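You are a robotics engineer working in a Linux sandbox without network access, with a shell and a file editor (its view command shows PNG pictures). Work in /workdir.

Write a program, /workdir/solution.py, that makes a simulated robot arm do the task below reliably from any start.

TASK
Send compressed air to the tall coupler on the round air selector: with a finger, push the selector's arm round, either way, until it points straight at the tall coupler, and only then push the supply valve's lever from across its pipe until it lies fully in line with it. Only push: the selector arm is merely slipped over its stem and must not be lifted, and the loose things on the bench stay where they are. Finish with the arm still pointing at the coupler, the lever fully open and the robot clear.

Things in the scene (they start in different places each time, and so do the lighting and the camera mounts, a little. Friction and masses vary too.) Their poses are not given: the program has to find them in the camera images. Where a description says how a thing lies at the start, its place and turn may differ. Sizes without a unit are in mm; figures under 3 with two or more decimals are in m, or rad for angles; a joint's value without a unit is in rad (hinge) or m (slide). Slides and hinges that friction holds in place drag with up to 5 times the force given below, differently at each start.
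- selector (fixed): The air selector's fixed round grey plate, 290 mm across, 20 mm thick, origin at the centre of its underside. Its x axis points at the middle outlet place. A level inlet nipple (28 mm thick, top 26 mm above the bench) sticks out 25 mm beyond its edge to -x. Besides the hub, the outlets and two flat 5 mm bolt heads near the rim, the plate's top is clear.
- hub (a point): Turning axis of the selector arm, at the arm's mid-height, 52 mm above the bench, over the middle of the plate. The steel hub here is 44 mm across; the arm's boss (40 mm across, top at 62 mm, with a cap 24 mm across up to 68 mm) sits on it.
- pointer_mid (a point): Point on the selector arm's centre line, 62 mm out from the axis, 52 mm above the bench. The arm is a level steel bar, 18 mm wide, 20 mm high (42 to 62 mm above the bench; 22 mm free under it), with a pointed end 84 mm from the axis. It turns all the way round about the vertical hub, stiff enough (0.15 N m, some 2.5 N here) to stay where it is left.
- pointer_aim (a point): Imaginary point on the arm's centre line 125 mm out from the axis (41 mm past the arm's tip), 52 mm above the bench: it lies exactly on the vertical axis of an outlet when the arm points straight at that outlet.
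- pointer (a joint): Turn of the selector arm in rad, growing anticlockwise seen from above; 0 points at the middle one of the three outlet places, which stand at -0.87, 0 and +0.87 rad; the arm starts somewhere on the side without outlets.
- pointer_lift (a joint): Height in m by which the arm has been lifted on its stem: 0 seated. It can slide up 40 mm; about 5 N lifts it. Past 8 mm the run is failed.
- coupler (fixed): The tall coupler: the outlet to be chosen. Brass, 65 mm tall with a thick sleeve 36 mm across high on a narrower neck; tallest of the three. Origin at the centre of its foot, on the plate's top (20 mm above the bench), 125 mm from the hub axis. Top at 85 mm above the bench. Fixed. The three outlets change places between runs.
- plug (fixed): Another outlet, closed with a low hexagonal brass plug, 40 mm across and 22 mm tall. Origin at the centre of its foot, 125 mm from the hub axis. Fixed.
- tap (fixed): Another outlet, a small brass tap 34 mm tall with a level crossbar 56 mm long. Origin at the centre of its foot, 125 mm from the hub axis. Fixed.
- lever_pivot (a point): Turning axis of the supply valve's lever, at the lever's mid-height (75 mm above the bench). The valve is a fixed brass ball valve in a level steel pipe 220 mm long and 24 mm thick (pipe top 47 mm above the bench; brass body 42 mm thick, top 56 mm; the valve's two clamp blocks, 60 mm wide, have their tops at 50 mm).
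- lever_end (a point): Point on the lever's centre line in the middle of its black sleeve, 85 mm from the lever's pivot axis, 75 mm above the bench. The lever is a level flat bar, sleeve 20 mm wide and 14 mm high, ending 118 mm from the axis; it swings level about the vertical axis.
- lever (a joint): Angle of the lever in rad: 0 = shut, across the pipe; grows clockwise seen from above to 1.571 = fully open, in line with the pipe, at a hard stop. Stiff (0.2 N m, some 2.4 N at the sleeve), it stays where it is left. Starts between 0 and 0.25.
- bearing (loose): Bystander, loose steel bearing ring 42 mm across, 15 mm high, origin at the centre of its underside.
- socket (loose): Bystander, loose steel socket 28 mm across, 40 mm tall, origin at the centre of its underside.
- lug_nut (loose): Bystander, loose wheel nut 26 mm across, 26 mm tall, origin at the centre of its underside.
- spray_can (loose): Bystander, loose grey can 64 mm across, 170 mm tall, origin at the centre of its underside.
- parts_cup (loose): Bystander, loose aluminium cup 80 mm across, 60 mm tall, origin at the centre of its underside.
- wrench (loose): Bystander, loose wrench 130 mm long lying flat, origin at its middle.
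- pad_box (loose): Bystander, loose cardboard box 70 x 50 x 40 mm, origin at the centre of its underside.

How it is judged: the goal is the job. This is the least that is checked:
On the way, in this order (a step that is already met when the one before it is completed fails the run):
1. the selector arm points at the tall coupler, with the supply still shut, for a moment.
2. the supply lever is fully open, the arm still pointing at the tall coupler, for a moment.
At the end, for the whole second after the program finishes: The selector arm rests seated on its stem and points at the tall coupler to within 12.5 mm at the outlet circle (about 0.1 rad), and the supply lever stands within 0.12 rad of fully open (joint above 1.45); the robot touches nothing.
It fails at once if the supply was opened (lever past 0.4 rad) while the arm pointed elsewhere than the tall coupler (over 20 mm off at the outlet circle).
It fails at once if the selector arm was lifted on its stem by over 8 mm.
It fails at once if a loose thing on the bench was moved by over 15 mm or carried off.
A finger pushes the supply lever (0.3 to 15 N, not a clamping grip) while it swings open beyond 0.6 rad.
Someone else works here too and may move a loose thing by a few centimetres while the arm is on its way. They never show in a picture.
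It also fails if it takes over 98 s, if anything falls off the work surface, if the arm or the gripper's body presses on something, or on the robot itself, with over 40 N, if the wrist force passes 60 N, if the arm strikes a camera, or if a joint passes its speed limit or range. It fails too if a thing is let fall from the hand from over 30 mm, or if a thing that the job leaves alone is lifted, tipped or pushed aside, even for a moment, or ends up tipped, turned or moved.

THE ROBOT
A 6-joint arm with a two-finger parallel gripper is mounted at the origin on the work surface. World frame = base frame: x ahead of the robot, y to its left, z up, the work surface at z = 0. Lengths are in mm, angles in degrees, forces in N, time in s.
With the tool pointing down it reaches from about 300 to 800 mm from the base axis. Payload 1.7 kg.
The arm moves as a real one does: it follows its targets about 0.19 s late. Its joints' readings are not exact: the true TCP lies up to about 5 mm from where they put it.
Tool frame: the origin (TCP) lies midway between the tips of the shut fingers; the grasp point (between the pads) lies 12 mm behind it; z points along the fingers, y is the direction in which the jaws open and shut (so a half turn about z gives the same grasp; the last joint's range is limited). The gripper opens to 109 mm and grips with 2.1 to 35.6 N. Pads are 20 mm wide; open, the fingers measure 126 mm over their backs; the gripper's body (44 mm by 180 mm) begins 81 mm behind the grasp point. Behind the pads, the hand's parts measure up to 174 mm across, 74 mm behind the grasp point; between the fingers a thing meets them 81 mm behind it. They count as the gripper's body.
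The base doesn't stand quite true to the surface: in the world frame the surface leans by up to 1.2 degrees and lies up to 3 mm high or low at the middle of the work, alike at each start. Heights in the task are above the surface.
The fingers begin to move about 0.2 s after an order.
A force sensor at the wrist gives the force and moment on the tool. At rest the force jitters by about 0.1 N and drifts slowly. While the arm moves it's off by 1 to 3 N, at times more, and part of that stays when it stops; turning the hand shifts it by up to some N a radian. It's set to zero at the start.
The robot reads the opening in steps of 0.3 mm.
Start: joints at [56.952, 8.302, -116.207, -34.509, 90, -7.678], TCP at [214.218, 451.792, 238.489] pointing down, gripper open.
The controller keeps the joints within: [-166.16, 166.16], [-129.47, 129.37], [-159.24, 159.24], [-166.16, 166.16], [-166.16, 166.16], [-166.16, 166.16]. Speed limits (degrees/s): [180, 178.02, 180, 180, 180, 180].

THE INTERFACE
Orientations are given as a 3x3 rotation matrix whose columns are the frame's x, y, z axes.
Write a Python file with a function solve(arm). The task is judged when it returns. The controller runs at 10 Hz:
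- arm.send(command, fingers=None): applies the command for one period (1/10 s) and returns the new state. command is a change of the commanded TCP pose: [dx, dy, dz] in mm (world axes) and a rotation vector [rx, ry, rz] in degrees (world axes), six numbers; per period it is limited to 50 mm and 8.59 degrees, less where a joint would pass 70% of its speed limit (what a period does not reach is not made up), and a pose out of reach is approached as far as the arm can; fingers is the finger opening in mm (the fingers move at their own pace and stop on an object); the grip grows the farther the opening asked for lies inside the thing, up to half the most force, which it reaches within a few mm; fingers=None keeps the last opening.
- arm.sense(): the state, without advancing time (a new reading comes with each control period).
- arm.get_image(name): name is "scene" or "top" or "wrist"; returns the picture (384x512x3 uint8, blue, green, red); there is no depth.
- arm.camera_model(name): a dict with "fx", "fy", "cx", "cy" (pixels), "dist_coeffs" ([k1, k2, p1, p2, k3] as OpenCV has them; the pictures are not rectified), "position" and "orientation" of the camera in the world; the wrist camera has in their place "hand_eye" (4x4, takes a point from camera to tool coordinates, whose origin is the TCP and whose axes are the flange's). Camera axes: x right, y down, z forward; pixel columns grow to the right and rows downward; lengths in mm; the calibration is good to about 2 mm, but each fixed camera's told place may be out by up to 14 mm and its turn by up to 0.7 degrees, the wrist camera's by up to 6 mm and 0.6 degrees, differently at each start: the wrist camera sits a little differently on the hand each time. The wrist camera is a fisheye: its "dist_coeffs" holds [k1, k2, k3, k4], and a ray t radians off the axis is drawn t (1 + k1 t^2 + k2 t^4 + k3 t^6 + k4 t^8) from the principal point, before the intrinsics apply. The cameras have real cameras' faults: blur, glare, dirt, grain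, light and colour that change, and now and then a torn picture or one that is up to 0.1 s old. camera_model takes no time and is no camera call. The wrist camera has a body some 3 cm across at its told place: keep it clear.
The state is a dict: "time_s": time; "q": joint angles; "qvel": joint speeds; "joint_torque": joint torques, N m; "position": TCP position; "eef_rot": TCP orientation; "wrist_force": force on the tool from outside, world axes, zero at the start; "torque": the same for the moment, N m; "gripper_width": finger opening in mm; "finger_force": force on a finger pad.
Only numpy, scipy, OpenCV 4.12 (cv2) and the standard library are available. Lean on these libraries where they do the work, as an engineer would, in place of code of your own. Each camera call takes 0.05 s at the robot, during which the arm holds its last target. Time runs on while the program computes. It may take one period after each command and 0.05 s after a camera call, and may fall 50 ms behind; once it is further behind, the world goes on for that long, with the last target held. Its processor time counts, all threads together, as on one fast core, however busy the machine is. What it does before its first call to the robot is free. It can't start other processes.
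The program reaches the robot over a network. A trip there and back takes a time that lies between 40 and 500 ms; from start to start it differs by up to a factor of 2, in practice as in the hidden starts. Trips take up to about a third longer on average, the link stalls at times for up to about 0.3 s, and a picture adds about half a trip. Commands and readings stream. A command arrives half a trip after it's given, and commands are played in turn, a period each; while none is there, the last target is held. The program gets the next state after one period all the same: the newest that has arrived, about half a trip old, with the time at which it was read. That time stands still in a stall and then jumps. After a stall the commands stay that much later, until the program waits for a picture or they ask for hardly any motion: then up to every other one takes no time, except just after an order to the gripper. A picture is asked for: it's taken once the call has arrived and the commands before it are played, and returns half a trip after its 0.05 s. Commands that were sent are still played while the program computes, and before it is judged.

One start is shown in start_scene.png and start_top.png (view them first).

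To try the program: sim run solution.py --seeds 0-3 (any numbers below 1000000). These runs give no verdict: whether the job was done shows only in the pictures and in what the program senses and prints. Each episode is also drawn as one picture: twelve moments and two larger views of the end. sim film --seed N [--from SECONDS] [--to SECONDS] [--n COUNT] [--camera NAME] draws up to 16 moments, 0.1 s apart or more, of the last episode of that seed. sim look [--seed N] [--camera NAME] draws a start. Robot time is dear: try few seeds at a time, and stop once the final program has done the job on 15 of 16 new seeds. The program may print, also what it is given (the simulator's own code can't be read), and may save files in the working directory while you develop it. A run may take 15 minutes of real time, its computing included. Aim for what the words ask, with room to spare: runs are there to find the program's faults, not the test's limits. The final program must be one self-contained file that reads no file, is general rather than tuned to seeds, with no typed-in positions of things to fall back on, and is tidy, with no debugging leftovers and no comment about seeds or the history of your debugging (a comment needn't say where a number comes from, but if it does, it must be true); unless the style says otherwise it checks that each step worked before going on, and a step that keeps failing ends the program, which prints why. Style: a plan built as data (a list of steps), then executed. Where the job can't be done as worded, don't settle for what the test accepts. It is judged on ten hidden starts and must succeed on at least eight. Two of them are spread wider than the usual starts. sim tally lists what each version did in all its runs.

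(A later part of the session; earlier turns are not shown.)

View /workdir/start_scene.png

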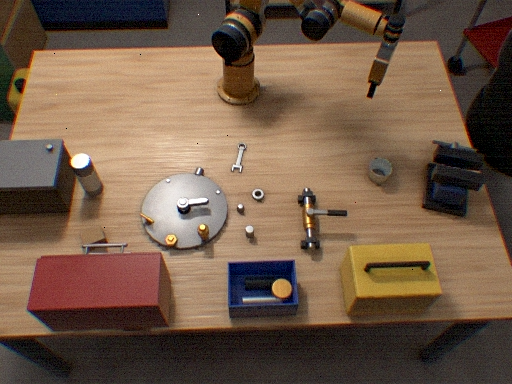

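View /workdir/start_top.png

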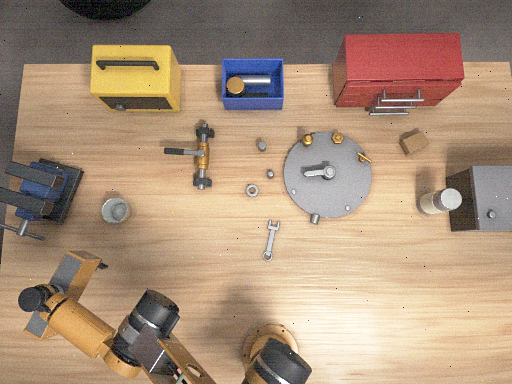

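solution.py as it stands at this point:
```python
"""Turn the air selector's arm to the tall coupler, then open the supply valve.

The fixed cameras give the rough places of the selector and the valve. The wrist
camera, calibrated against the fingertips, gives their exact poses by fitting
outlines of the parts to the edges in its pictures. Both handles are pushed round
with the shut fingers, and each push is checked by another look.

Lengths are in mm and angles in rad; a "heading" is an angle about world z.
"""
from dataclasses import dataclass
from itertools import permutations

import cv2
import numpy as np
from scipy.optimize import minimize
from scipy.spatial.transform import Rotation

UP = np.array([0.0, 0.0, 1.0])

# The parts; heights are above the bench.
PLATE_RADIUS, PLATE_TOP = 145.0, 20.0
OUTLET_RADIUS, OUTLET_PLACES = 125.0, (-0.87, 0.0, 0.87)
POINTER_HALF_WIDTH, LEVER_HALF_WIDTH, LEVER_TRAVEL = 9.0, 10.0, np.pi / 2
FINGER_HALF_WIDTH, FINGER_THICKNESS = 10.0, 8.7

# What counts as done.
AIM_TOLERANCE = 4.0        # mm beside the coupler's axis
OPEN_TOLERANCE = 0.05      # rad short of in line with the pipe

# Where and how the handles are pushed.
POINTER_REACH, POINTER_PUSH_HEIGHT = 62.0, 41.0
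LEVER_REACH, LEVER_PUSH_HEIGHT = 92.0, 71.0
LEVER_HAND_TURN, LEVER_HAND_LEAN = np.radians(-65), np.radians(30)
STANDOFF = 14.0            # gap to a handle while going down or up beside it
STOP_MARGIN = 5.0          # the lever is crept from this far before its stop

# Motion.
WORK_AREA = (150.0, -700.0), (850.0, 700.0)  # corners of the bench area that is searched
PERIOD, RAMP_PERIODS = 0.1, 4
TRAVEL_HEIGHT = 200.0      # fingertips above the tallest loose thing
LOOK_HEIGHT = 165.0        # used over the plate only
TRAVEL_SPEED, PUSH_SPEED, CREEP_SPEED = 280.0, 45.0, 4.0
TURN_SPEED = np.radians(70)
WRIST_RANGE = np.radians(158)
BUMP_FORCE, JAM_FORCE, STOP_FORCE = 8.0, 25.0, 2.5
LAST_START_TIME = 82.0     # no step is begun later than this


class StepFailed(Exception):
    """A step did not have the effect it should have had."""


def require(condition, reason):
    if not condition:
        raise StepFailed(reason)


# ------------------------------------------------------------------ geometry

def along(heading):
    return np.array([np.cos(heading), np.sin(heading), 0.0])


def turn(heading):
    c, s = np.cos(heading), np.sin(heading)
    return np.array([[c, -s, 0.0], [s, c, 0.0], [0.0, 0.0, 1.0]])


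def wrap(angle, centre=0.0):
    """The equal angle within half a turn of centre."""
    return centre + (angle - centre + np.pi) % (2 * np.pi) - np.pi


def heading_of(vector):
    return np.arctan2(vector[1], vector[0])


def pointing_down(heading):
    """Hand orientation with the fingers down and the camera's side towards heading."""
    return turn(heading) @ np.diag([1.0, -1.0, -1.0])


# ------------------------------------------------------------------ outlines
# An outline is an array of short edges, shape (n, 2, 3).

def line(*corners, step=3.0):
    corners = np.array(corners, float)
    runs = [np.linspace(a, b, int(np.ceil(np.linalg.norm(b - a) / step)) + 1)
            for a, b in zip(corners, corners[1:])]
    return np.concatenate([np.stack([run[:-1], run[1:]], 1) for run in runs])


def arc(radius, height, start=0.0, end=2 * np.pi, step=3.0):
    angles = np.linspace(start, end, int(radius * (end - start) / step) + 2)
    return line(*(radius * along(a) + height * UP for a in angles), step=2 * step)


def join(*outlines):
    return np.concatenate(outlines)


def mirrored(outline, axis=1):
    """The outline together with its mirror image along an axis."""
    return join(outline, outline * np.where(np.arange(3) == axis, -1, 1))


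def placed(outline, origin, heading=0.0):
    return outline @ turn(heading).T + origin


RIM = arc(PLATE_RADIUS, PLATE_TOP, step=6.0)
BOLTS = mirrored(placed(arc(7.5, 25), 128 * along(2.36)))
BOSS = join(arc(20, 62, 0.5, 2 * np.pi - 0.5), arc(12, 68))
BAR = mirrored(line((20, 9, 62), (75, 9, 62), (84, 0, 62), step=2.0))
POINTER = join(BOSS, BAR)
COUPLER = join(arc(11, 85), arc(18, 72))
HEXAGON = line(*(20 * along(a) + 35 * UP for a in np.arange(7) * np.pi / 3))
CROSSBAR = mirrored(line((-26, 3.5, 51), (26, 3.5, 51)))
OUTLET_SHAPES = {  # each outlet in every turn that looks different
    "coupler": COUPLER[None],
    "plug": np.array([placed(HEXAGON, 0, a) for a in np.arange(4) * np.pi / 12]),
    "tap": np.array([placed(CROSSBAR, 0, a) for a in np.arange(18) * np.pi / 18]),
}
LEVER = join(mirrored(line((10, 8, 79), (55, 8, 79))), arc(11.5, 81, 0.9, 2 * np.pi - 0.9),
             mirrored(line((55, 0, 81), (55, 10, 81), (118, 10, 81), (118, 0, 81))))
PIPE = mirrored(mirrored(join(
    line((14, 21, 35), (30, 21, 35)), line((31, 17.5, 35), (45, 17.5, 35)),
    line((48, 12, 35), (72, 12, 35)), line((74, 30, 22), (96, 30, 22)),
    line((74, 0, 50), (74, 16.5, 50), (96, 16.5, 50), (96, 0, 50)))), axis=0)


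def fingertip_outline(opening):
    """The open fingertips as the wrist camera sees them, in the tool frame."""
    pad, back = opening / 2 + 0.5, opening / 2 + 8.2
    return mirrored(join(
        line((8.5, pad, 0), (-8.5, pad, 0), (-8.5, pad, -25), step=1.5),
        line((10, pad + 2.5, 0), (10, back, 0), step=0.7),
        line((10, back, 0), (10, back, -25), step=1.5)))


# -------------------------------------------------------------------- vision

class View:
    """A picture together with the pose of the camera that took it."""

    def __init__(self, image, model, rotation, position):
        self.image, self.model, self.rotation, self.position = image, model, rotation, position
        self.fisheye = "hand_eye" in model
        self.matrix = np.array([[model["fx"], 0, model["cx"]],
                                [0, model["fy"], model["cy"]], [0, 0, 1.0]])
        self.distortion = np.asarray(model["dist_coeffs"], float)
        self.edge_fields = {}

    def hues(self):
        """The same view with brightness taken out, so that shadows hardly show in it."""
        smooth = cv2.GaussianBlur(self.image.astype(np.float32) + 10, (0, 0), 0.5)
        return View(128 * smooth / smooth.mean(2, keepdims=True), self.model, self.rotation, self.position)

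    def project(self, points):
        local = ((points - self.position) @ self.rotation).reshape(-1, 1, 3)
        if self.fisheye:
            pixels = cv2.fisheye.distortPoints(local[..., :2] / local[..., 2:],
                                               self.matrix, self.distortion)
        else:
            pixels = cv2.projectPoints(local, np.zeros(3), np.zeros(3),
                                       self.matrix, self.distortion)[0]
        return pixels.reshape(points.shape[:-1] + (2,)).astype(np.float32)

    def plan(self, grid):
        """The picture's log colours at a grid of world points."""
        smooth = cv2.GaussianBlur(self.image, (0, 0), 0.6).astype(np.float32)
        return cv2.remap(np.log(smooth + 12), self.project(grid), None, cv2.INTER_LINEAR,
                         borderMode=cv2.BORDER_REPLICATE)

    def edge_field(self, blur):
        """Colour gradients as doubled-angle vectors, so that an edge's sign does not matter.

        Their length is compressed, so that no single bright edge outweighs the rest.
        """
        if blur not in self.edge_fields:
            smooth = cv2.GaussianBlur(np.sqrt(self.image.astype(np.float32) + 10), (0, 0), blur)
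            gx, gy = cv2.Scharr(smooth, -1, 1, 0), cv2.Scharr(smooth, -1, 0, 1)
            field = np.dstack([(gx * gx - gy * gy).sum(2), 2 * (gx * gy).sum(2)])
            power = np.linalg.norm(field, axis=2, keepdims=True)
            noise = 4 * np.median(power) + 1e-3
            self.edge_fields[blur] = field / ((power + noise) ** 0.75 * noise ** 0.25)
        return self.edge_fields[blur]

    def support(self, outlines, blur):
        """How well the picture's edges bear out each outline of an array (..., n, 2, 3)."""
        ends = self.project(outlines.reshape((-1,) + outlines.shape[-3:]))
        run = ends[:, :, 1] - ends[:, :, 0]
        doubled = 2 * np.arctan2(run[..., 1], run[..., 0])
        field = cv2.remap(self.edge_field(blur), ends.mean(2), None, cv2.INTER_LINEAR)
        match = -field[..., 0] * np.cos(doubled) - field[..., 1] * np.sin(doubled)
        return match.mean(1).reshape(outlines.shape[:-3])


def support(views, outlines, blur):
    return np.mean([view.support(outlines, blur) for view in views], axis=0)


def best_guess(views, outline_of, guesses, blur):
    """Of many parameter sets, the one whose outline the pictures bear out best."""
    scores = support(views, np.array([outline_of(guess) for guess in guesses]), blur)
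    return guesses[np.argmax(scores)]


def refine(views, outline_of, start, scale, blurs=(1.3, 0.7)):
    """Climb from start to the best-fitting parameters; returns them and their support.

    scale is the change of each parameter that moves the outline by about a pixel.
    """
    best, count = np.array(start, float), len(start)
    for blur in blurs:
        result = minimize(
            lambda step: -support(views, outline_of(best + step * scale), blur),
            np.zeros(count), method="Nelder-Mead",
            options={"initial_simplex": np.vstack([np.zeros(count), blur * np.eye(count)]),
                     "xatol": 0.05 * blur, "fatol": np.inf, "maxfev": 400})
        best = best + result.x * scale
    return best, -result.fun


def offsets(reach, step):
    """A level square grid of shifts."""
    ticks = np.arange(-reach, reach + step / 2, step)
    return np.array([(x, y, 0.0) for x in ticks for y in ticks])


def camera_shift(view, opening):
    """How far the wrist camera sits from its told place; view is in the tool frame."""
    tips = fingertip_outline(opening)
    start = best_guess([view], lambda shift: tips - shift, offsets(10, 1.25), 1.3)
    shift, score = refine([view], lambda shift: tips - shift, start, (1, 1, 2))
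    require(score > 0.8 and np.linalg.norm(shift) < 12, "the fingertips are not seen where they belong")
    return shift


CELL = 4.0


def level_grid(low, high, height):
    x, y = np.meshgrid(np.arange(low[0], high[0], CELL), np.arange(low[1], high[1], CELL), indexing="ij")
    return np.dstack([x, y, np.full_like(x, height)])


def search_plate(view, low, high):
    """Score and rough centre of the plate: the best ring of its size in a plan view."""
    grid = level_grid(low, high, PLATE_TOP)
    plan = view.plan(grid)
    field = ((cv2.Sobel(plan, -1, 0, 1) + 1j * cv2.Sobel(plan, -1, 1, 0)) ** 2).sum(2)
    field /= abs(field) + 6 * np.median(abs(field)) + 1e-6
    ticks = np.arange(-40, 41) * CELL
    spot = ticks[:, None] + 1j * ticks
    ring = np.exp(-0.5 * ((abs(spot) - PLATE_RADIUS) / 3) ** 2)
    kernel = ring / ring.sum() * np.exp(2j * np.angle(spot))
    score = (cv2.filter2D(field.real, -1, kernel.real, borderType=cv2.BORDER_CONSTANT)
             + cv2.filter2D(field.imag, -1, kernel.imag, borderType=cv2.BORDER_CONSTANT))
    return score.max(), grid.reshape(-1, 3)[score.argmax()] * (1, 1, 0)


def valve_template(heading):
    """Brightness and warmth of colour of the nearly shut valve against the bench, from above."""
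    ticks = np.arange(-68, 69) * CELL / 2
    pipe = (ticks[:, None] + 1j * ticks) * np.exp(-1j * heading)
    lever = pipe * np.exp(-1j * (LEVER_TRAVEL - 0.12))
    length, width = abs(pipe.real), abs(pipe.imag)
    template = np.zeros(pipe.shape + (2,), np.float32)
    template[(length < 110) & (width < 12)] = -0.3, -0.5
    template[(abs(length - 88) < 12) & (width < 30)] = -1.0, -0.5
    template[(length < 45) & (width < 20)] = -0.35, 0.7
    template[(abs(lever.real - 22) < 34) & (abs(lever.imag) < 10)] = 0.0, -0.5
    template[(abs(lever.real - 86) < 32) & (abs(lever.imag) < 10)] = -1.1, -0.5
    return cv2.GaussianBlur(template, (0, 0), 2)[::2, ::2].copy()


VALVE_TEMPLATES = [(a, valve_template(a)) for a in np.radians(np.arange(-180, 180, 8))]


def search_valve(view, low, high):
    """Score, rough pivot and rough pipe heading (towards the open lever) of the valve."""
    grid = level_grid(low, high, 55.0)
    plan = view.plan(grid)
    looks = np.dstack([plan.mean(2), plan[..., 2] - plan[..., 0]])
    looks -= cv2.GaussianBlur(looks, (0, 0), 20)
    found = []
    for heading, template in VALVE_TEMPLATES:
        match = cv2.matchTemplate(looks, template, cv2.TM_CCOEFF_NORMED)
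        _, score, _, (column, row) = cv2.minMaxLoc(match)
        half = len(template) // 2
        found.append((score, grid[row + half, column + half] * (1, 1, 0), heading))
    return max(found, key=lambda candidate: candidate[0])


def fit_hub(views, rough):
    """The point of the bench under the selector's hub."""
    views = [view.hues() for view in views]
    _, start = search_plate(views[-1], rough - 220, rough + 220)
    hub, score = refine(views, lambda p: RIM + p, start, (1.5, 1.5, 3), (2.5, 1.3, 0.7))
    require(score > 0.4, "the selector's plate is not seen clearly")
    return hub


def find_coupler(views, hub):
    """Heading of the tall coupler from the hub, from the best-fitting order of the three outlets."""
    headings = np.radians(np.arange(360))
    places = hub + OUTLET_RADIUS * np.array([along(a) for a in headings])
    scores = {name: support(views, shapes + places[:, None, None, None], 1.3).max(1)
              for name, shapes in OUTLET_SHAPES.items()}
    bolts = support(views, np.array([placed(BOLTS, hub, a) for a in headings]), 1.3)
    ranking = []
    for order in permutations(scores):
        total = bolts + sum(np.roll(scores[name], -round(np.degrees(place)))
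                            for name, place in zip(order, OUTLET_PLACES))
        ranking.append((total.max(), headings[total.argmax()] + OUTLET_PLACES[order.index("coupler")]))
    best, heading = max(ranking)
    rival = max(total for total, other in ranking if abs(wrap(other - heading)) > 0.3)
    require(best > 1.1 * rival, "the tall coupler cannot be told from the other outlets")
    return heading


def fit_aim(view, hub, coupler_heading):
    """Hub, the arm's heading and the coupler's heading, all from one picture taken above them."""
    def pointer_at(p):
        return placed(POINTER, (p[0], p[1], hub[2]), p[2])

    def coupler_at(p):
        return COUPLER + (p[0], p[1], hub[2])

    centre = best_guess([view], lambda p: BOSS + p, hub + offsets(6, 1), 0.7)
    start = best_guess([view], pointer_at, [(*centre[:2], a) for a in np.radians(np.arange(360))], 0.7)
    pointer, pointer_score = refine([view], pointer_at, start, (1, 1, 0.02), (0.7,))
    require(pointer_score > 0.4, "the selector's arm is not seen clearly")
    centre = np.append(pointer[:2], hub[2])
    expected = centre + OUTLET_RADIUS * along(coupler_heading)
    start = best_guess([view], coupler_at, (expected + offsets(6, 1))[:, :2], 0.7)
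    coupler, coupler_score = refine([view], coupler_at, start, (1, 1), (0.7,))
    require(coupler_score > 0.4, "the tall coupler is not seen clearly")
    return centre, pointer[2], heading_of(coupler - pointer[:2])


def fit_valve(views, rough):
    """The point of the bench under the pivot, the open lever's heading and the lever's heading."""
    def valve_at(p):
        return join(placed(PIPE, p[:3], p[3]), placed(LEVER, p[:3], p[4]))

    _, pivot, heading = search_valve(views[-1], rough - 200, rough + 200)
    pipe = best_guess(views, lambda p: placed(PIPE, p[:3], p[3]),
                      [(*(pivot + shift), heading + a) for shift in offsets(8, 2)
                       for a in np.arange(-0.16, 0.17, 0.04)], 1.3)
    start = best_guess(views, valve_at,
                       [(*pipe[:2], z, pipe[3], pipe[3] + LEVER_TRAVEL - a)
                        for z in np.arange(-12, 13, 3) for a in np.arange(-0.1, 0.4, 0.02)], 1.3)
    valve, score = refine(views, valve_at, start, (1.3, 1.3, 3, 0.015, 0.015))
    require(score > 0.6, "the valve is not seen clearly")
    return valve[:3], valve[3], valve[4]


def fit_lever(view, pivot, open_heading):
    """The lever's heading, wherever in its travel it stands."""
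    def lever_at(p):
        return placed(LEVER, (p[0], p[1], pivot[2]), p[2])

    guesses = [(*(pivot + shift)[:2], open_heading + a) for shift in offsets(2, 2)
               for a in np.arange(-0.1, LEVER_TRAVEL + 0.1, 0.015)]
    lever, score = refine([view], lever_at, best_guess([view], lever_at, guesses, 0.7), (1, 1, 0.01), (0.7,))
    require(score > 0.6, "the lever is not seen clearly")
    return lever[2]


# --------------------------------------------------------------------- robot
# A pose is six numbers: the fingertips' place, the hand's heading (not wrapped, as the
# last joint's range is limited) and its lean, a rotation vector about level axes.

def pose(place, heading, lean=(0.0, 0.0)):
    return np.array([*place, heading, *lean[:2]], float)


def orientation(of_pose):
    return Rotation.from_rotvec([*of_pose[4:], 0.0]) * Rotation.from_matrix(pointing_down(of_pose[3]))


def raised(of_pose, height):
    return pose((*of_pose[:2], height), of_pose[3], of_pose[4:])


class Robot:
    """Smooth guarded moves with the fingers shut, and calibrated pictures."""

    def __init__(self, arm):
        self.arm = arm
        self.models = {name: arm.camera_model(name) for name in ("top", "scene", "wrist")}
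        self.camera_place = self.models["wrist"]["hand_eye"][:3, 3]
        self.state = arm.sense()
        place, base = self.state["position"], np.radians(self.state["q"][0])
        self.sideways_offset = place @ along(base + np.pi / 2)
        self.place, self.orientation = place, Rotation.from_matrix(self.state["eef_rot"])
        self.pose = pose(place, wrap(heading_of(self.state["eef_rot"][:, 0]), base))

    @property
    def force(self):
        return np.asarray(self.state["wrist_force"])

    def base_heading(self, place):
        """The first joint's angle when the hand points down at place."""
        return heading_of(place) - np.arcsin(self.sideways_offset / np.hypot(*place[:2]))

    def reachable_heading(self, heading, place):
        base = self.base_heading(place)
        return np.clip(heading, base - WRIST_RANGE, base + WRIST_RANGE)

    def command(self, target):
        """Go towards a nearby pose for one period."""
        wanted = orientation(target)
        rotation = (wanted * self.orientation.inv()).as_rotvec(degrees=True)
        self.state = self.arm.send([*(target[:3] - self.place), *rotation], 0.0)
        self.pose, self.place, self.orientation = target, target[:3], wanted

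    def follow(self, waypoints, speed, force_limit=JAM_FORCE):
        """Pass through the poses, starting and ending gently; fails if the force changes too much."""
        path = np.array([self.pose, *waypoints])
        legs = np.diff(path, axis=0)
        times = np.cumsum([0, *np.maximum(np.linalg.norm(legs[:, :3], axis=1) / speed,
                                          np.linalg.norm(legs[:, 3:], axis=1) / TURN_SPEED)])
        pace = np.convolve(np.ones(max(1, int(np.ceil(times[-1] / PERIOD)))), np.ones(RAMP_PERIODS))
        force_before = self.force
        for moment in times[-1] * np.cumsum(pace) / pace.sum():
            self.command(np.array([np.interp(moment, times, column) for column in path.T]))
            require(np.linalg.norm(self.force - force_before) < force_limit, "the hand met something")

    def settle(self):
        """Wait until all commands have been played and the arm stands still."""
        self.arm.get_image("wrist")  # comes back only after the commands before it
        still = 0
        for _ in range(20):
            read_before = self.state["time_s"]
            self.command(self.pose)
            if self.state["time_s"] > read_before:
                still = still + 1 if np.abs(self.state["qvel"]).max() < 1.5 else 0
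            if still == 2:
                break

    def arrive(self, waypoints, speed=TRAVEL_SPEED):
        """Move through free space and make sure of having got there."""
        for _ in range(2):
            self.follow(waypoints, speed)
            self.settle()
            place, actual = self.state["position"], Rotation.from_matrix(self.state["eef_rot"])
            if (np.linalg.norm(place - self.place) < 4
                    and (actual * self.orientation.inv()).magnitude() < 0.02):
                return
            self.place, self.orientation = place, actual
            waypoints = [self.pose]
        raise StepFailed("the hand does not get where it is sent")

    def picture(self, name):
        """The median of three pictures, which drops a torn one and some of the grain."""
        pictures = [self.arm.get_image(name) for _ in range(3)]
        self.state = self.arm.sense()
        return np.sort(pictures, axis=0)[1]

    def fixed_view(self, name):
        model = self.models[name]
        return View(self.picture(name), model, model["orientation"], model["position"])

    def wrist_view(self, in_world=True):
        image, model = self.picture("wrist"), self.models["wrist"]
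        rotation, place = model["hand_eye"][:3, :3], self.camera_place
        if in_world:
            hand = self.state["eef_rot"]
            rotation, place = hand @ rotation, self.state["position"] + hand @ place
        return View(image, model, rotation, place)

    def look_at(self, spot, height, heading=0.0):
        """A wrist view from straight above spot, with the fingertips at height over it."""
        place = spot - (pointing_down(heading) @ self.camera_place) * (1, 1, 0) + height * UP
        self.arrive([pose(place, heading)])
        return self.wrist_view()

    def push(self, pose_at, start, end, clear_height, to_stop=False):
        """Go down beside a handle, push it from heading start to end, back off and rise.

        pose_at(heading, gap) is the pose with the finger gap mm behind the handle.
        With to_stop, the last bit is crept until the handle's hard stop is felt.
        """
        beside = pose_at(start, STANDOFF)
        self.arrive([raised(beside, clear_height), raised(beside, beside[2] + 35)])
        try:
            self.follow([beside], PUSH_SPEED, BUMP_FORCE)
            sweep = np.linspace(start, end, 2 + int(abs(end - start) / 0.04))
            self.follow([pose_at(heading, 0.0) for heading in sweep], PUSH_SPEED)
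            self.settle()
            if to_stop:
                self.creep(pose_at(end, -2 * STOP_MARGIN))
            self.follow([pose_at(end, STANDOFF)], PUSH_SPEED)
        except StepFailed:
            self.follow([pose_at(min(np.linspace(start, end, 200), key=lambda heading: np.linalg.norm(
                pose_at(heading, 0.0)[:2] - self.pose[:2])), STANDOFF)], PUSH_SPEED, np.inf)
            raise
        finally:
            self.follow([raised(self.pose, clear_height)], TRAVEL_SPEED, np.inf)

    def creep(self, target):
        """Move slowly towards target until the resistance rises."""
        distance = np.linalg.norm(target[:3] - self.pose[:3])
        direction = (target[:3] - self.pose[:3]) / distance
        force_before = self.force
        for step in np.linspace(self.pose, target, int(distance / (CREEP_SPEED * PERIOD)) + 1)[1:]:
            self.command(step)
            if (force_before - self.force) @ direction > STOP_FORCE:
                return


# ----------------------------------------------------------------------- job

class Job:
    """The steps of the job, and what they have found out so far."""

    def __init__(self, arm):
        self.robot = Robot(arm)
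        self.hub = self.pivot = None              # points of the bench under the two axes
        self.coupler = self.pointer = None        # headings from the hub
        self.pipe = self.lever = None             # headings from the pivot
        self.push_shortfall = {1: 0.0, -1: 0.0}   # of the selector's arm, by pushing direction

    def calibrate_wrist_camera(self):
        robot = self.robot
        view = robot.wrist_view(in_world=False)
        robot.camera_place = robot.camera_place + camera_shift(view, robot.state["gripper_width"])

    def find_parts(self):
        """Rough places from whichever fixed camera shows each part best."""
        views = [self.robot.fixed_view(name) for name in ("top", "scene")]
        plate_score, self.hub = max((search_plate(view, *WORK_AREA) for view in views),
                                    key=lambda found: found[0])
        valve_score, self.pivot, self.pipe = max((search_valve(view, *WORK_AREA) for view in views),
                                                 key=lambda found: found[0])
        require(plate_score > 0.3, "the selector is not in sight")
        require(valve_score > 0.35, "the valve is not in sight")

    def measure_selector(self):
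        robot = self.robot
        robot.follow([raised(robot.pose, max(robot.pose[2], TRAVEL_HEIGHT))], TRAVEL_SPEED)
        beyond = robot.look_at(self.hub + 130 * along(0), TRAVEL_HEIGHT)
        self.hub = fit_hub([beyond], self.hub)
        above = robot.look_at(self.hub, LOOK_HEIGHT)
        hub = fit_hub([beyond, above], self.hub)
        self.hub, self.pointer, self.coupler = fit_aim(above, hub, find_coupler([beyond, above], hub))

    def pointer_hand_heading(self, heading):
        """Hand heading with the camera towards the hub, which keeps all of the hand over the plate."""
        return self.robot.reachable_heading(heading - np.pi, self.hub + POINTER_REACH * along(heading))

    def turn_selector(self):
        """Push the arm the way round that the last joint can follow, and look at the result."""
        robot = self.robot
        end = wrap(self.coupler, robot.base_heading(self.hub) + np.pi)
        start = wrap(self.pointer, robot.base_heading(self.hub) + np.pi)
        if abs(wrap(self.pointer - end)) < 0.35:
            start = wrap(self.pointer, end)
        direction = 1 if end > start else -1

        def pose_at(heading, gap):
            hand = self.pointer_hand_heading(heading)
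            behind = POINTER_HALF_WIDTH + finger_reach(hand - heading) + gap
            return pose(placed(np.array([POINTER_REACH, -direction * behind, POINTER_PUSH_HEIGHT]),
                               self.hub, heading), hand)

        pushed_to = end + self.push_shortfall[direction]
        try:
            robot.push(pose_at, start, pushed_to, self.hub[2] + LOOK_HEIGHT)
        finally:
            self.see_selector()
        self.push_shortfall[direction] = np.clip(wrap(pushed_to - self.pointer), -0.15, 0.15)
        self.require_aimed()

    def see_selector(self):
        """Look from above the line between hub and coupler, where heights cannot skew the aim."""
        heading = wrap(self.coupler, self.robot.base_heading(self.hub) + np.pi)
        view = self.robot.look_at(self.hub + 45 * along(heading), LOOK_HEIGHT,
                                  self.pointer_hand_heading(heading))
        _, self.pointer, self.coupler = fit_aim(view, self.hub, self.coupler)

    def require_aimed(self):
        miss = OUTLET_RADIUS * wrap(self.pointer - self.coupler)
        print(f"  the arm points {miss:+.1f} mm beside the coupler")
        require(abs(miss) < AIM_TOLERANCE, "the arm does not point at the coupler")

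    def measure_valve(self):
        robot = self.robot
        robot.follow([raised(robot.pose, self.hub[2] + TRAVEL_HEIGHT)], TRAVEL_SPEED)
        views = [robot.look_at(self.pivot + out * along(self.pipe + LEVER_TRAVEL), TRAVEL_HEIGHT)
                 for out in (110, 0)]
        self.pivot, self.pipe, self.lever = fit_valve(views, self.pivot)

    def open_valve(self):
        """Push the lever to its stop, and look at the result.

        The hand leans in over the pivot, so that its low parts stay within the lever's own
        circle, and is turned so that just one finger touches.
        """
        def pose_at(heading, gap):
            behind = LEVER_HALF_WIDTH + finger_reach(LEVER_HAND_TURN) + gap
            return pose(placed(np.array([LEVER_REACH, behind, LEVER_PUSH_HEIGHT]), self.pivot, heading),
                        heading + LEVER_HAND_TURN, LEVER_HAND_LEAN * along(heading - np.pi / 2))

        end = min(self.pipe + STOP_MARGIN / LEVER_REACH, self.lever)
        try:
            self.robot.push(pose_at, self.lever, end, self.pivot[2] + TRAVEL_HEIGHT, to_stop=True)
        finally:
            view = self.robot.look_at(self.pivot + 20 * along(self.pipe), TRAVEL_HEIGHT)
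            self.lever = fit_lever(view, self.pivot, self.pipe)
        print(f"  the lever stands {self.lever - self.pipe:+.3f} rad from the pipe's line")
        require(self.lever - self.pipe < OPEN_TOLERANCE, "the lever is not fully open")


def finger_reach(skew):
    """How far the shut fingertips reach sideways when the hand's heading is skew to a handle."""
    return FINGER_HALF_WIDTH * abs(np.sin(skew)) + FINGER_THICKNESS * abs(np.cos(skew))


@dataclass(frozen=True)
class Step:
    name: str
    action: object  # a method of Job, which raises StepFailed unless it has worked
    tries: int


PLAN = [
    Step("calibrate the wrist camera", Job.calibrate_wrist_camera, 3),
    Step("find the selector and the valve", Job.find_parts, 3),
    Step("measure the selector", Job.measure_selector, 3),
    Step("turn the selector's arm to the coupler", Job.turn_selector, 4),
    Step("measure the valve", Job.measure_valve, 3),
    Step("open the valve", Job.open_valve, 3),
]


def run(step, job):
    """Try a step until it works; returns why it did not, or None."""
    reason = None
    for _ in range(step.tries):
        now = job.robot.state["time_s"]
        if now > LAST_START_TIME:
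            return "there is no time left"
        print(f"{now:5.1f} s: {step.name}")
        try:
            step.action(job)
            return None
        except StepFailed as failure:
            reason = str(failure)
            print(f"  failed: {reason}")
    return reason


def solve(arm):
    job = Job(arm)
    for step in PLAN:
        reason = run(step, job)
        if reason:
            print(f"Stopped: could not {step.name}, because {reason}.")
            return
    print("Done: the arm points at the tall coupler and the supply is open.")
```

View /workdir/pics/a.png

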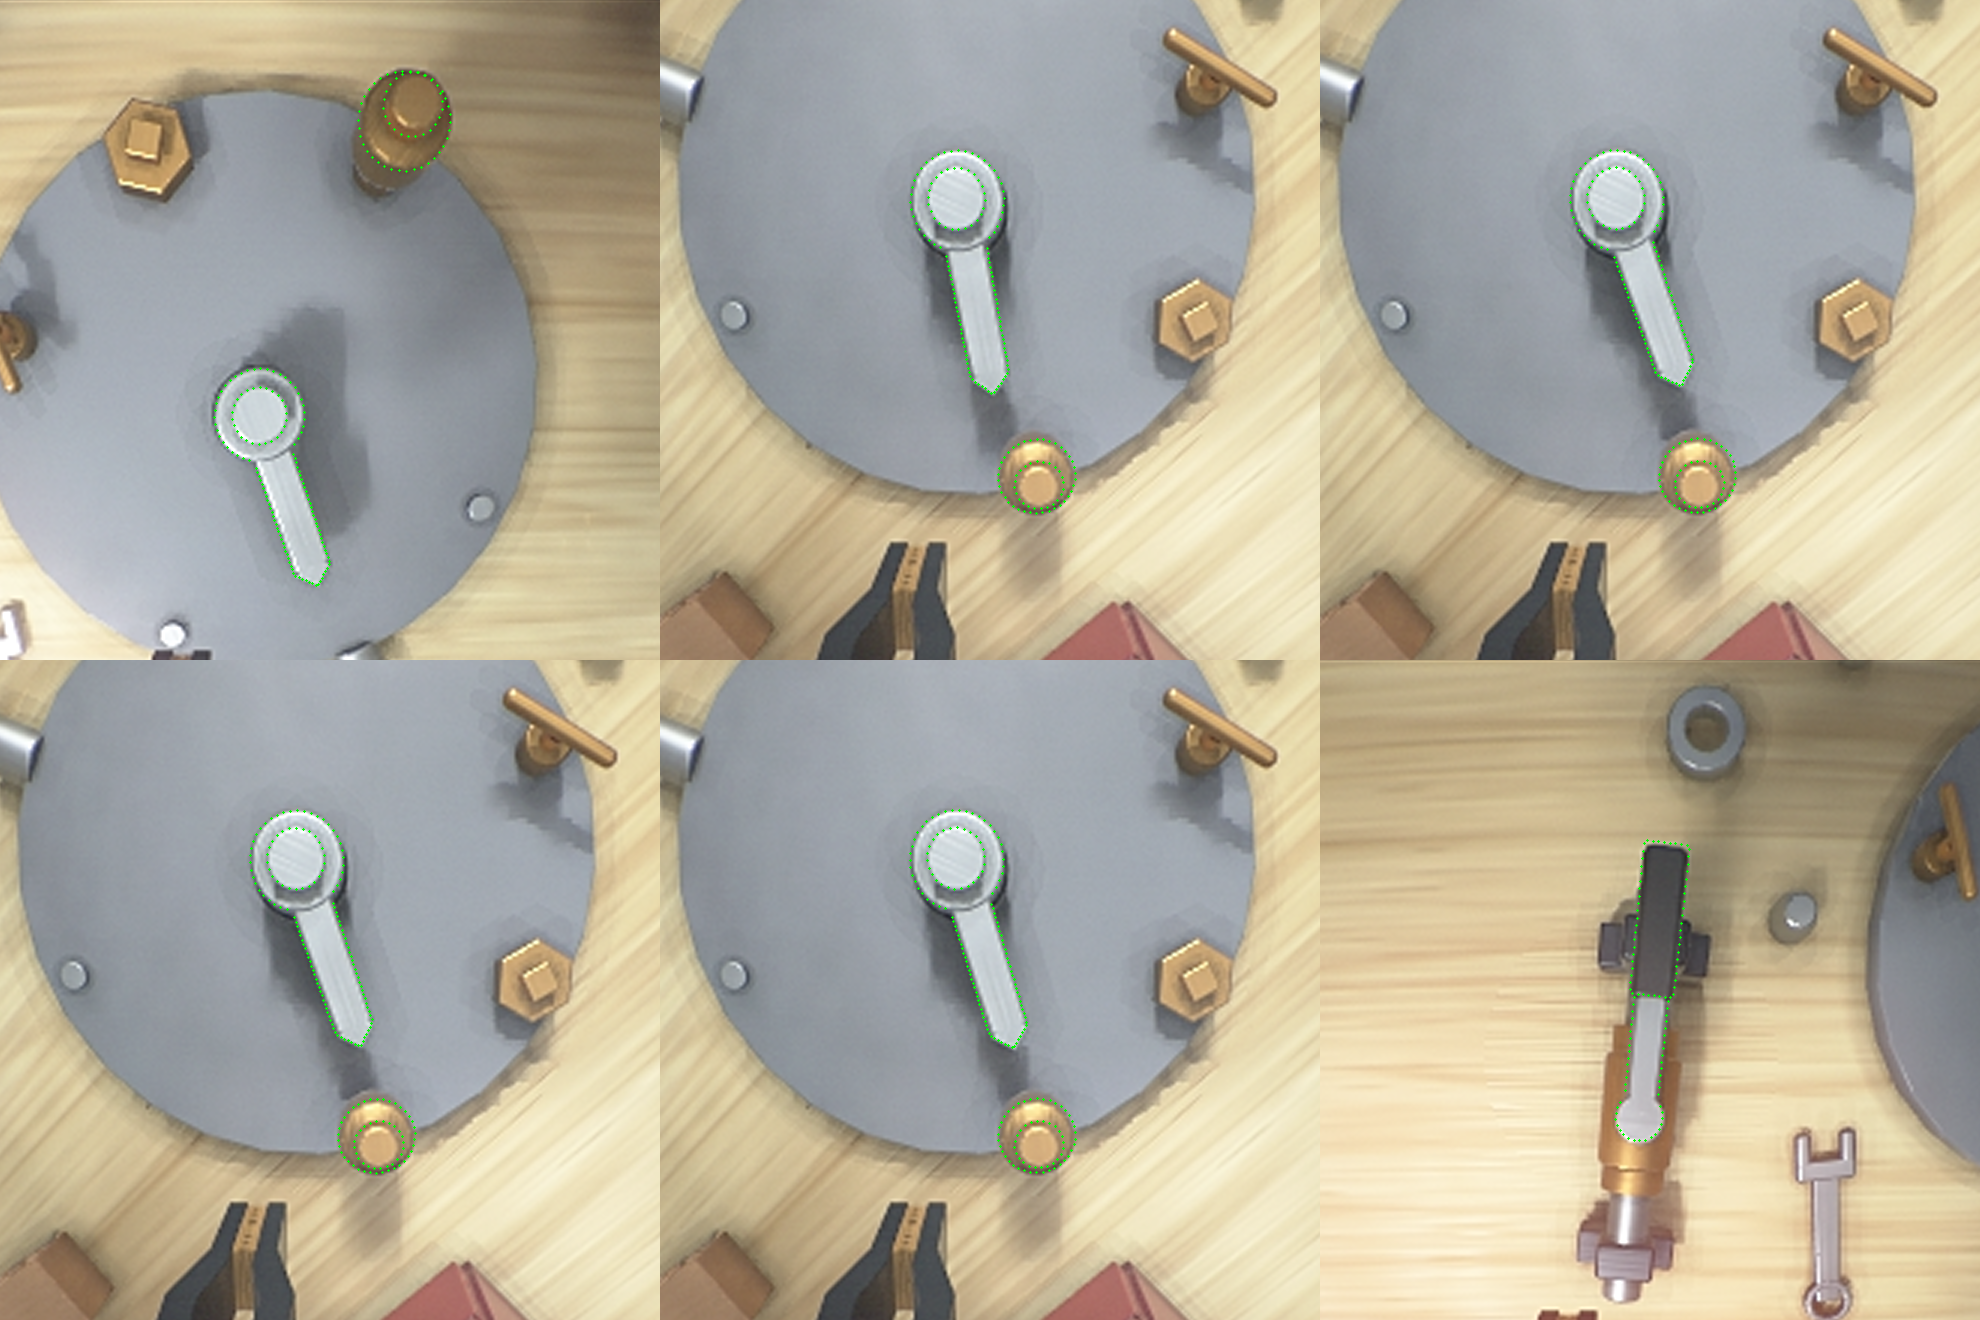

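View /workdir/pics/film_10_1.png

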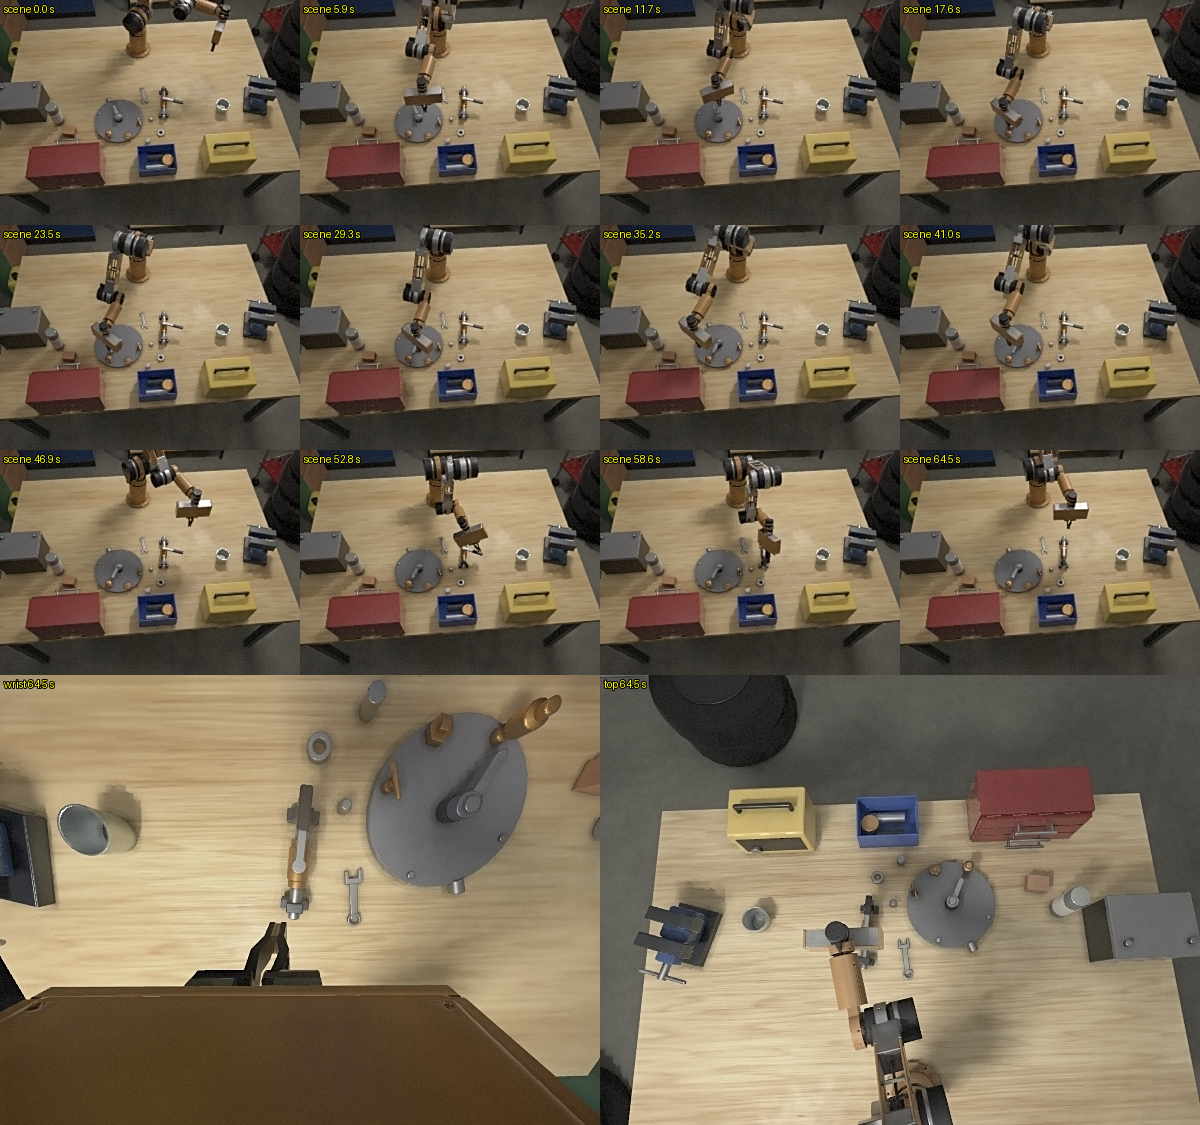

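```bash
cd /workdir; python3 - <<'E'
s=open('solution.py').read()
a=s.index("    def look_at(")
s=s[:a]+'''    def look_at(self, spot, height):
        """A wrist view from straight above spot, with the fingertips at height over it."""
        place = spot - (pointing_down(0.0) @ self.camera_place) * (1, 1, 0) + height * UP
        distance = np.hypot(*place[:2])
        place[:2] *= np.clip(distance, *LOOK_REACH) / distance
        self.arrive([pose(place, 0.0)])
        return self.wrist_view()

    def push(self, pose_at, start, end, clear_height, to_stop=False):
        """Go down beside a handle, push it from heading start to end, back off and rise.

        pose_at(heading, gap) is the pose with the finger gap mm behind the handle.
        With to_stop, the push ends when the handle's hard stop is felt.
        """
        beside = pose_at(start, STANDOFF)
        sweep = np.linspace(start, end, 2 + int(abs(end - start) / 0.04))
        self.arrive([raised(beside, clear_height), raised(beside, beside[2] + 35)])
        try:
            self.follow([beside], PUSH_SPEED, BUMP_FORCE)
            try:
                self.follow([pose_at(heading, CREEP_GAP) for heading in sweep], PUSH_SPEED)
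                self.settle()
                if to_stop:
                    self.creep(pose_at, end, STOP_UNCERTAINTY)
                    self.creep(pose_at, end, -STOP_UNCERTAINTY, STOP_FORCE)
                else:
                    self.creep(pose_at, end, 0.0)
            finally:  # let go sideways first: rising in contact could lift the handle
                reached = min(sweep, key=lambda heading: np.linalg.norm(
                    pose_at(heading, 0.0)[:3] - self.state["position"]))
                self.follow([pose_at(reached, STANDOFF)], PUSH_SPEED, np.inf)
        finally:
            self.follow([raised(self.pose, clear_height)], TRAVEL_SPEED, np.inf)

    def creep(self, pose_at, heading, gap, force_rise=BUMP_FORCE):
        """Push on slowly until the finger is measured at gap, or the resistance has risen.

        Under load the hand stays some mm behind its target, so the target alone won't do.
        """
        goal = pose_at(heading, gap)
        forward = pose_at(heading, gap - 1) - goal
        force_before = self.force
        while (self.pose - goal) @ forward < MOST_LAG:
            left = (goal[:3] - self.state["position"]) @ forward[:3]
            if left <= 0 or (force_before - self.force) @ forward[:3] > force_rise:
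                return
            self.command(self.pose + forward * np.clip(left, *CREEP_SPEEDS) * PERIOD)


# ----------------------------------------------------------------------- job

def finger_reach(skew):
    """How far the shut fingertips reach sideways when the hand's heading is skew to a handle."""
    return FINGER_HALF_WIDTH * abs(np.sin(skew)) + FINGER_THICKNESS * abs(np.cos(skew))


class Job:
    """The actions and checks of the job, and what they have found out so far."""

    def __init__(self, arm):
        self.robot = Robot(arm)
        self.hub = self.pivot = None          # points of the bench under the two axes
        self.coupler = self.pointer = None    # headings from the hub
        self.pipe = self.lever = None         # headings from the pivot
        self.last_push = None                 # direction and end of the latest push on the arm
        self.shortfall = {1: 0.0, -1: 0.0}    # how far the arm stayed behind, by direction

    def calibrate_wrist_camera(self):
        robot = self.robot
        view = robot.wrist_view(in_world=False)
        robot.camera_place = robot.camera_place + camera_shift(view, robot.state["gripper_width"])

    def find_parts(self):
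        """Rough places from whichever fixed camera shows each part best."""
        views = [self.robot.fixed_view(name) for name in ("top", "scene")]
        plate_score, self.hub = max((search_plate(view, *WORK_AREA) for view in views),
                                    key=lambda found: found[0])
        valve_score, self.pivot, self.pipe = max((search_valve(view, *WORK_AREA) for view in views),
                                                 key=lambda found: found[0])
        require(plate_score > 0.3, "the selector is not in sight")
        require(valve_score > 0.35, "the valve is not in sight")

    def measure_selector(self):
        robot = self.robot
        beyond = robot.look_at(self.hub + 130 * along(0), TRAVEL_HEIGHT)
        self.hub = fit_hub([beyond], self.hub)
        above = robot.look_at(self.hub, LOOK_HEIGHT)
        hub = fit_hub([beyond, above], self.hub)
        self.hub, self.pointer, self.coupler = fit_aim(above, hub, find_coupler([beyond, above], hub))

    def push_selector(self):
        """Push the arm the way round that the last joint can follow.

        The hand turns with the arm, its camera towards the hub, and so stays over the plate.
        """
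        robot = self.robot
        towards_base = robot.base_heading(self.hub) + np.pi
        end = wrap(self.coupler, towards_base)
        nearly_there = abs(wrap(self.pointer - end)) < 0.35
        start = wrap(self.pointer, end if nearly_there else towards_base)
        direction = 1 if end > start else -1

        def pose_at(heading, gap):
            hand = robot.reachable_heading(heading - np.pi, self.hub + POINTER_REACH * along(heading))
            behind = POINTER_HALF_WIDTH + finger_reach(hand - heading) + gap
            finger = np.array([POINTER_REACH, -direction * behind, POINTER_PUSH_HEIGHT])
            return pose(placed(finger, self.hub, heading), hand)

        end += self.shortfall[direction]
        robot.push(pose_at, start, end, self.hub[2] + LOOK_HEIGHT)
        self.last_push = direction, end

    def check_aim(self):
        """Look from above the line from hub to coupler, where heights cannot skew the aim."""
        _, self.pointer, self.coupler = first_success(
            lambda out: fit_aim(self.robot.look_at(self.hub + out * along(self.coupler), LOOK_HEIGHT),
                                self.hub, self.coupler), (50, 15))
        if self.last_push:
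            (direction, end), self.last_push = self.last_push, None
            self.shortfall[direction] = np.clip(wrap(end - self.pointer), -0.1, 0.1)
        miss = OUTLET_RADIUS * wrap(self.pointer - self.coupler)
        print(f"  the arm points {miss:+.1f} mm beside the coupler")
        require(abs(miss) < AIM_TOLERANCE, "the arm does not point at the coupler")

    def measure_valve(self):
        robot = self.robot
        robot.follow([raised(robot.pose, self.hub[2] + TRAVEL_HEIGHT)], TRAVEL_SPEED)
        views = [robot.look_at(self.pivot + out * along(self.pipe + LEVER_TRAVEL), TRAVEL_HEIGHT)
                 for out in (110, 0)]
        self.pivot, self.pipe, self.lever = fit_valve(views, self.pivot)

    def push_lever(self):
        """Push the lever to its stop.

        The hand leans in over the pivot, so that its low parts hardly leave the lever's own
        circle, and is turned so that just one finger touches.
        """
        def pose_at(heading, gap):
            behind = LEVER_HALF_WIDTH + finger_reach(LEVER_HAND_TURN) + gap
            finger = np.array([LEVER_REACH, behind, LEVER_PUSH_HEIGHT])
            return pose(placed(finger, self.pivot, heading), heading + LEVER_HAND_TURN,
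                        LEVER_HAND_LEAN * along(heading - np.pi / 2))

        self.robot.push(pose_at, self.lever, self.pipe, self.pivot[2] + TRAVEL_HEIGHT, to_stop=True)

    def check_open(self):
        self.lever = first_success(
            lambda out: fit_lever(self.robot.look_at(self.pivot + out * along(self.pipe), TRAVEL_HEIGHT),
                                  self.pivot, self.pipe), (40, 0))
        print(f"  the lever stands {self.lever - self.pipe:+.3f} rad from the pipe's line")
        require(self.lever - self.pipe < OPEN_TOLERANCE, "the lever is not fully open")


# ---------------------------------------------------------------------- plan

@dataclass(frozen=True)
class Step:
    """Action and check are methods of Job that raise StepFailed if something is amiss."""
    name: str
    action: Callable
    check: Callable | None = None  # measuring actions check their own results
    tries: int = 3


PLAN = [
    Step("calibrate the wrist camera", Job.calibrate_wrist_camera),
    Step("find the selector and the valve", Job.find_parts),
    Step("measure the selector", Job.measure_selector),
    Step("turn the selector's arm to the coupler", Job.push_selector, Job.check_aim),
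    Step("measure the valve", Job.measure_valve),
    Step("open the valve", Job.push_lever, Job.check_open),
]


def failure_of(method, job):
    """Call a method of the job; returns why it failed, or None."""
    try:
        method(job)
    except StepFailed as failure:
        print(f"  {failure}")
        return str(failure)
    return None


def execute(step, job):
    """Try a step until it has worked; returns why it has not, or None."""
    for _ in range(step.tries):
        now = job.robot.state["time_s"]
        if now > LAST_START_TIME:
            return "there is no time left"
        print(f"{now:4.1f} s: {step.name}")
        reason = failure_of(step.action, job)
        if step.check:
            reason = failure_of(step.check, job)
        if not reason:
            break
    return reason


def solve(arm):
    job = Job(arm)
    for step in PLAN:
        reason = execute(step, job)
        if reason:
            print(f"Stopped: could not {step.name}, because {reason}.")
            return
    print("Done: the arm points at the tall coupler and the supply is open.")
'''
s=s.replace('''        raise StepFailed(reason)

''','''        raise StepFailed(reason)


def first_success(attempt, options):
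    """The result of attempt for the first of the options with which it does not fail."""
    for option in options[:-1]:
        with suppress(StepFailed):
            return attempt(option)
    return attempt(options[-1])

''',1)
s=s.replace("from dataclasses import","from collections.abc import Callable\nfrom contextlib import suppress\nfrom dataclasses import")
s=s.replace("STOP_MARGIN = 5.0          # the lever is crept from this far before its stop\n","""CREEP_GAP = 4.0            # the last bit of a push, which is crept
STOP_UNCERTAINTY = 3.0     # the lever's stop is felt for this far either side of where it is seen
MOST_LAG = 14.0            # of the hand behind its target while creeping
""")
s=s.replace("TRAVEL_SPEED, PUSH_SPEED, CREEP_SPEED = 280.0, 45.0, 4.0","LOOK_REACH = 310.0, 760.0  # least and greatest distance from the base axis\nTRAVEL_SPEED, PUSH_SPEED, CREEP_SPEEDS = 280.0, 45.0, (2.5, 6.0)")
s=s.replace("np.radians(70)","np.radians(78)").replace("92.0, 71.0","97.0, 71.0").replace("rough - 200, rough + 200","rough - 220, rough + 220")
open('solution.py','w').write(s)
E
cat solution.py dev/logtail.py > dev/logged.py; sim run dev/logged.py --seeds 12-14
```

```text
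seed 12: ran (53.78 s, 0.96 s of it while the program computed)
  peaks (forces smoothed over 0.04 s; joint_speed as a share of its limit): {'wrist_N': 18.56, 'joint_speed': 0.49}
  printed:
     0.0 s: calibrate the wrist camera
        camera_shift [[-2.1, 1.6, 4.0]]
     0.7 s: find the selector and the valve
     2.4 s: measure the selector
        fit_hub [[504.8, -285.4, -13.6]]
        fit_hub [[505.1, -285.3, -12.1]]
        find_coupler [6.231]
        fit_aim [[504.1, -287.7, -12.1], 4.539, -0.031]
     9.9 s: turn the selector's arm to the coupler
        fit_aim [[504.8, -287.5, -12.1], 6.232, -0.041]
      the arm points -1.4 mm beside the coupler
    29.6 s: measure the valve
        fit_valve [[500.9, 295.2, -1.8], -0.135, 1.22]
    36.7 s: open the valve
        fit_lever [-0.127]
      the lever stands +0.008 rad from the pipe's line
    Done: the arm points at the tall coupler and the supply is open.
    /workdir/data/r_92183382.pkl q [ -43.   -6. -135. -106.   73. -120.] [ 57.  61. -90. -32. 111. 151.]
seed 13: ran (48.68 s, 1.28 s of it while the program computed)
  peaks (forces smoothed over 0.04 s; joint_speed as a share of its limit): {'wrist_N': 26.13, 'joint_speed': 0.48}
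  printed:
     0.0 s: calibrate the wrist camera
        camera_shift [[0.0, -2.2, 2.7]]
     1.0 s: find the selector and the valve
     3.2 s: measure the selector
        fit_hub [[474.7, -90.1, -10.1]]
        fit_hub [[475.8, -90.0, -8.4]]
        find_coupler [5.047]
        fit_aim [[473.8, -90.7, -8.4], 4.403, -1.236]
    10.9 s: turn the selector's arm to the coupler
        fit_aim [[474.0, -90.7, -8.4], 5.069, -1.241]
      the arm points +3.4 mm beside the coupler
    23.9 s: measure the valve
        fit_valve [[482.0, 314.0, -0.2], -0.501, 0.943]
    31.1 s: open the valve
        fit_lever [-0.501]
      the lever stands -0.001 rad from the pipe's line
    Done: the arm points at the tall coupler and the supply is open.
    /workdir/data/r_92183336.pkl q [ -27.   -2. -142. -107.   65. -136.] [ 57.  61. -94. -34. 102. 120.]
seed 14: ran (44.06 s, 1.38 s of it while the program computed)
  peaks (forces smoothed over 0.04 s; joint_speed as a share of its limit): {'wrist_N': 7.55, 'joint_speed': 0.44}
  printed:
     0.0 s: calibrate the wrist camera
        camera_shift [[2.5, -0.3, 1.4]]
     0.6 s: find the selector and the valve
     2.1 s: measure the selector
        fit_hub [[458.8, -105.9, -11.2]]
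        fit_hub [[459.5, -105.2, -9.5]]
        find_coupler [1.516]
        fit_aim [[458.2, -107.5, -9.5], 3.963, 1.518]
     8.7 s: turn the selector's arm to the coupler
        fit_aim [[458.8, -107.3, -9.5], 1.505, 1.517]
      the arm points -1.5 mm beside the coupler
    22.5 s: measure the valve
        fit_valve [[591.9, 344.9, 0.3], 0.642, 2.121]
    28.4 s: open the valve
        fit_lever [0.653]
      the lever stands +0.011 rad from the pipe's line
    Done: the arm points at the tall coupler and the supply is open.
    /workdir/data/r_92183322.pkl q [ -30.   -4. -147.  -98.   90.  -77.] [ 57.  67. -81. -29. 120.  79.]
seed 12 drawn, picture: /workdir/pics/film_13_12.png
seed 13 drawn, picture: /workdir/pics/film_13_13.png
seed 14 drawn, picture: /workdir/pics/film_13_14.png
3 run
```

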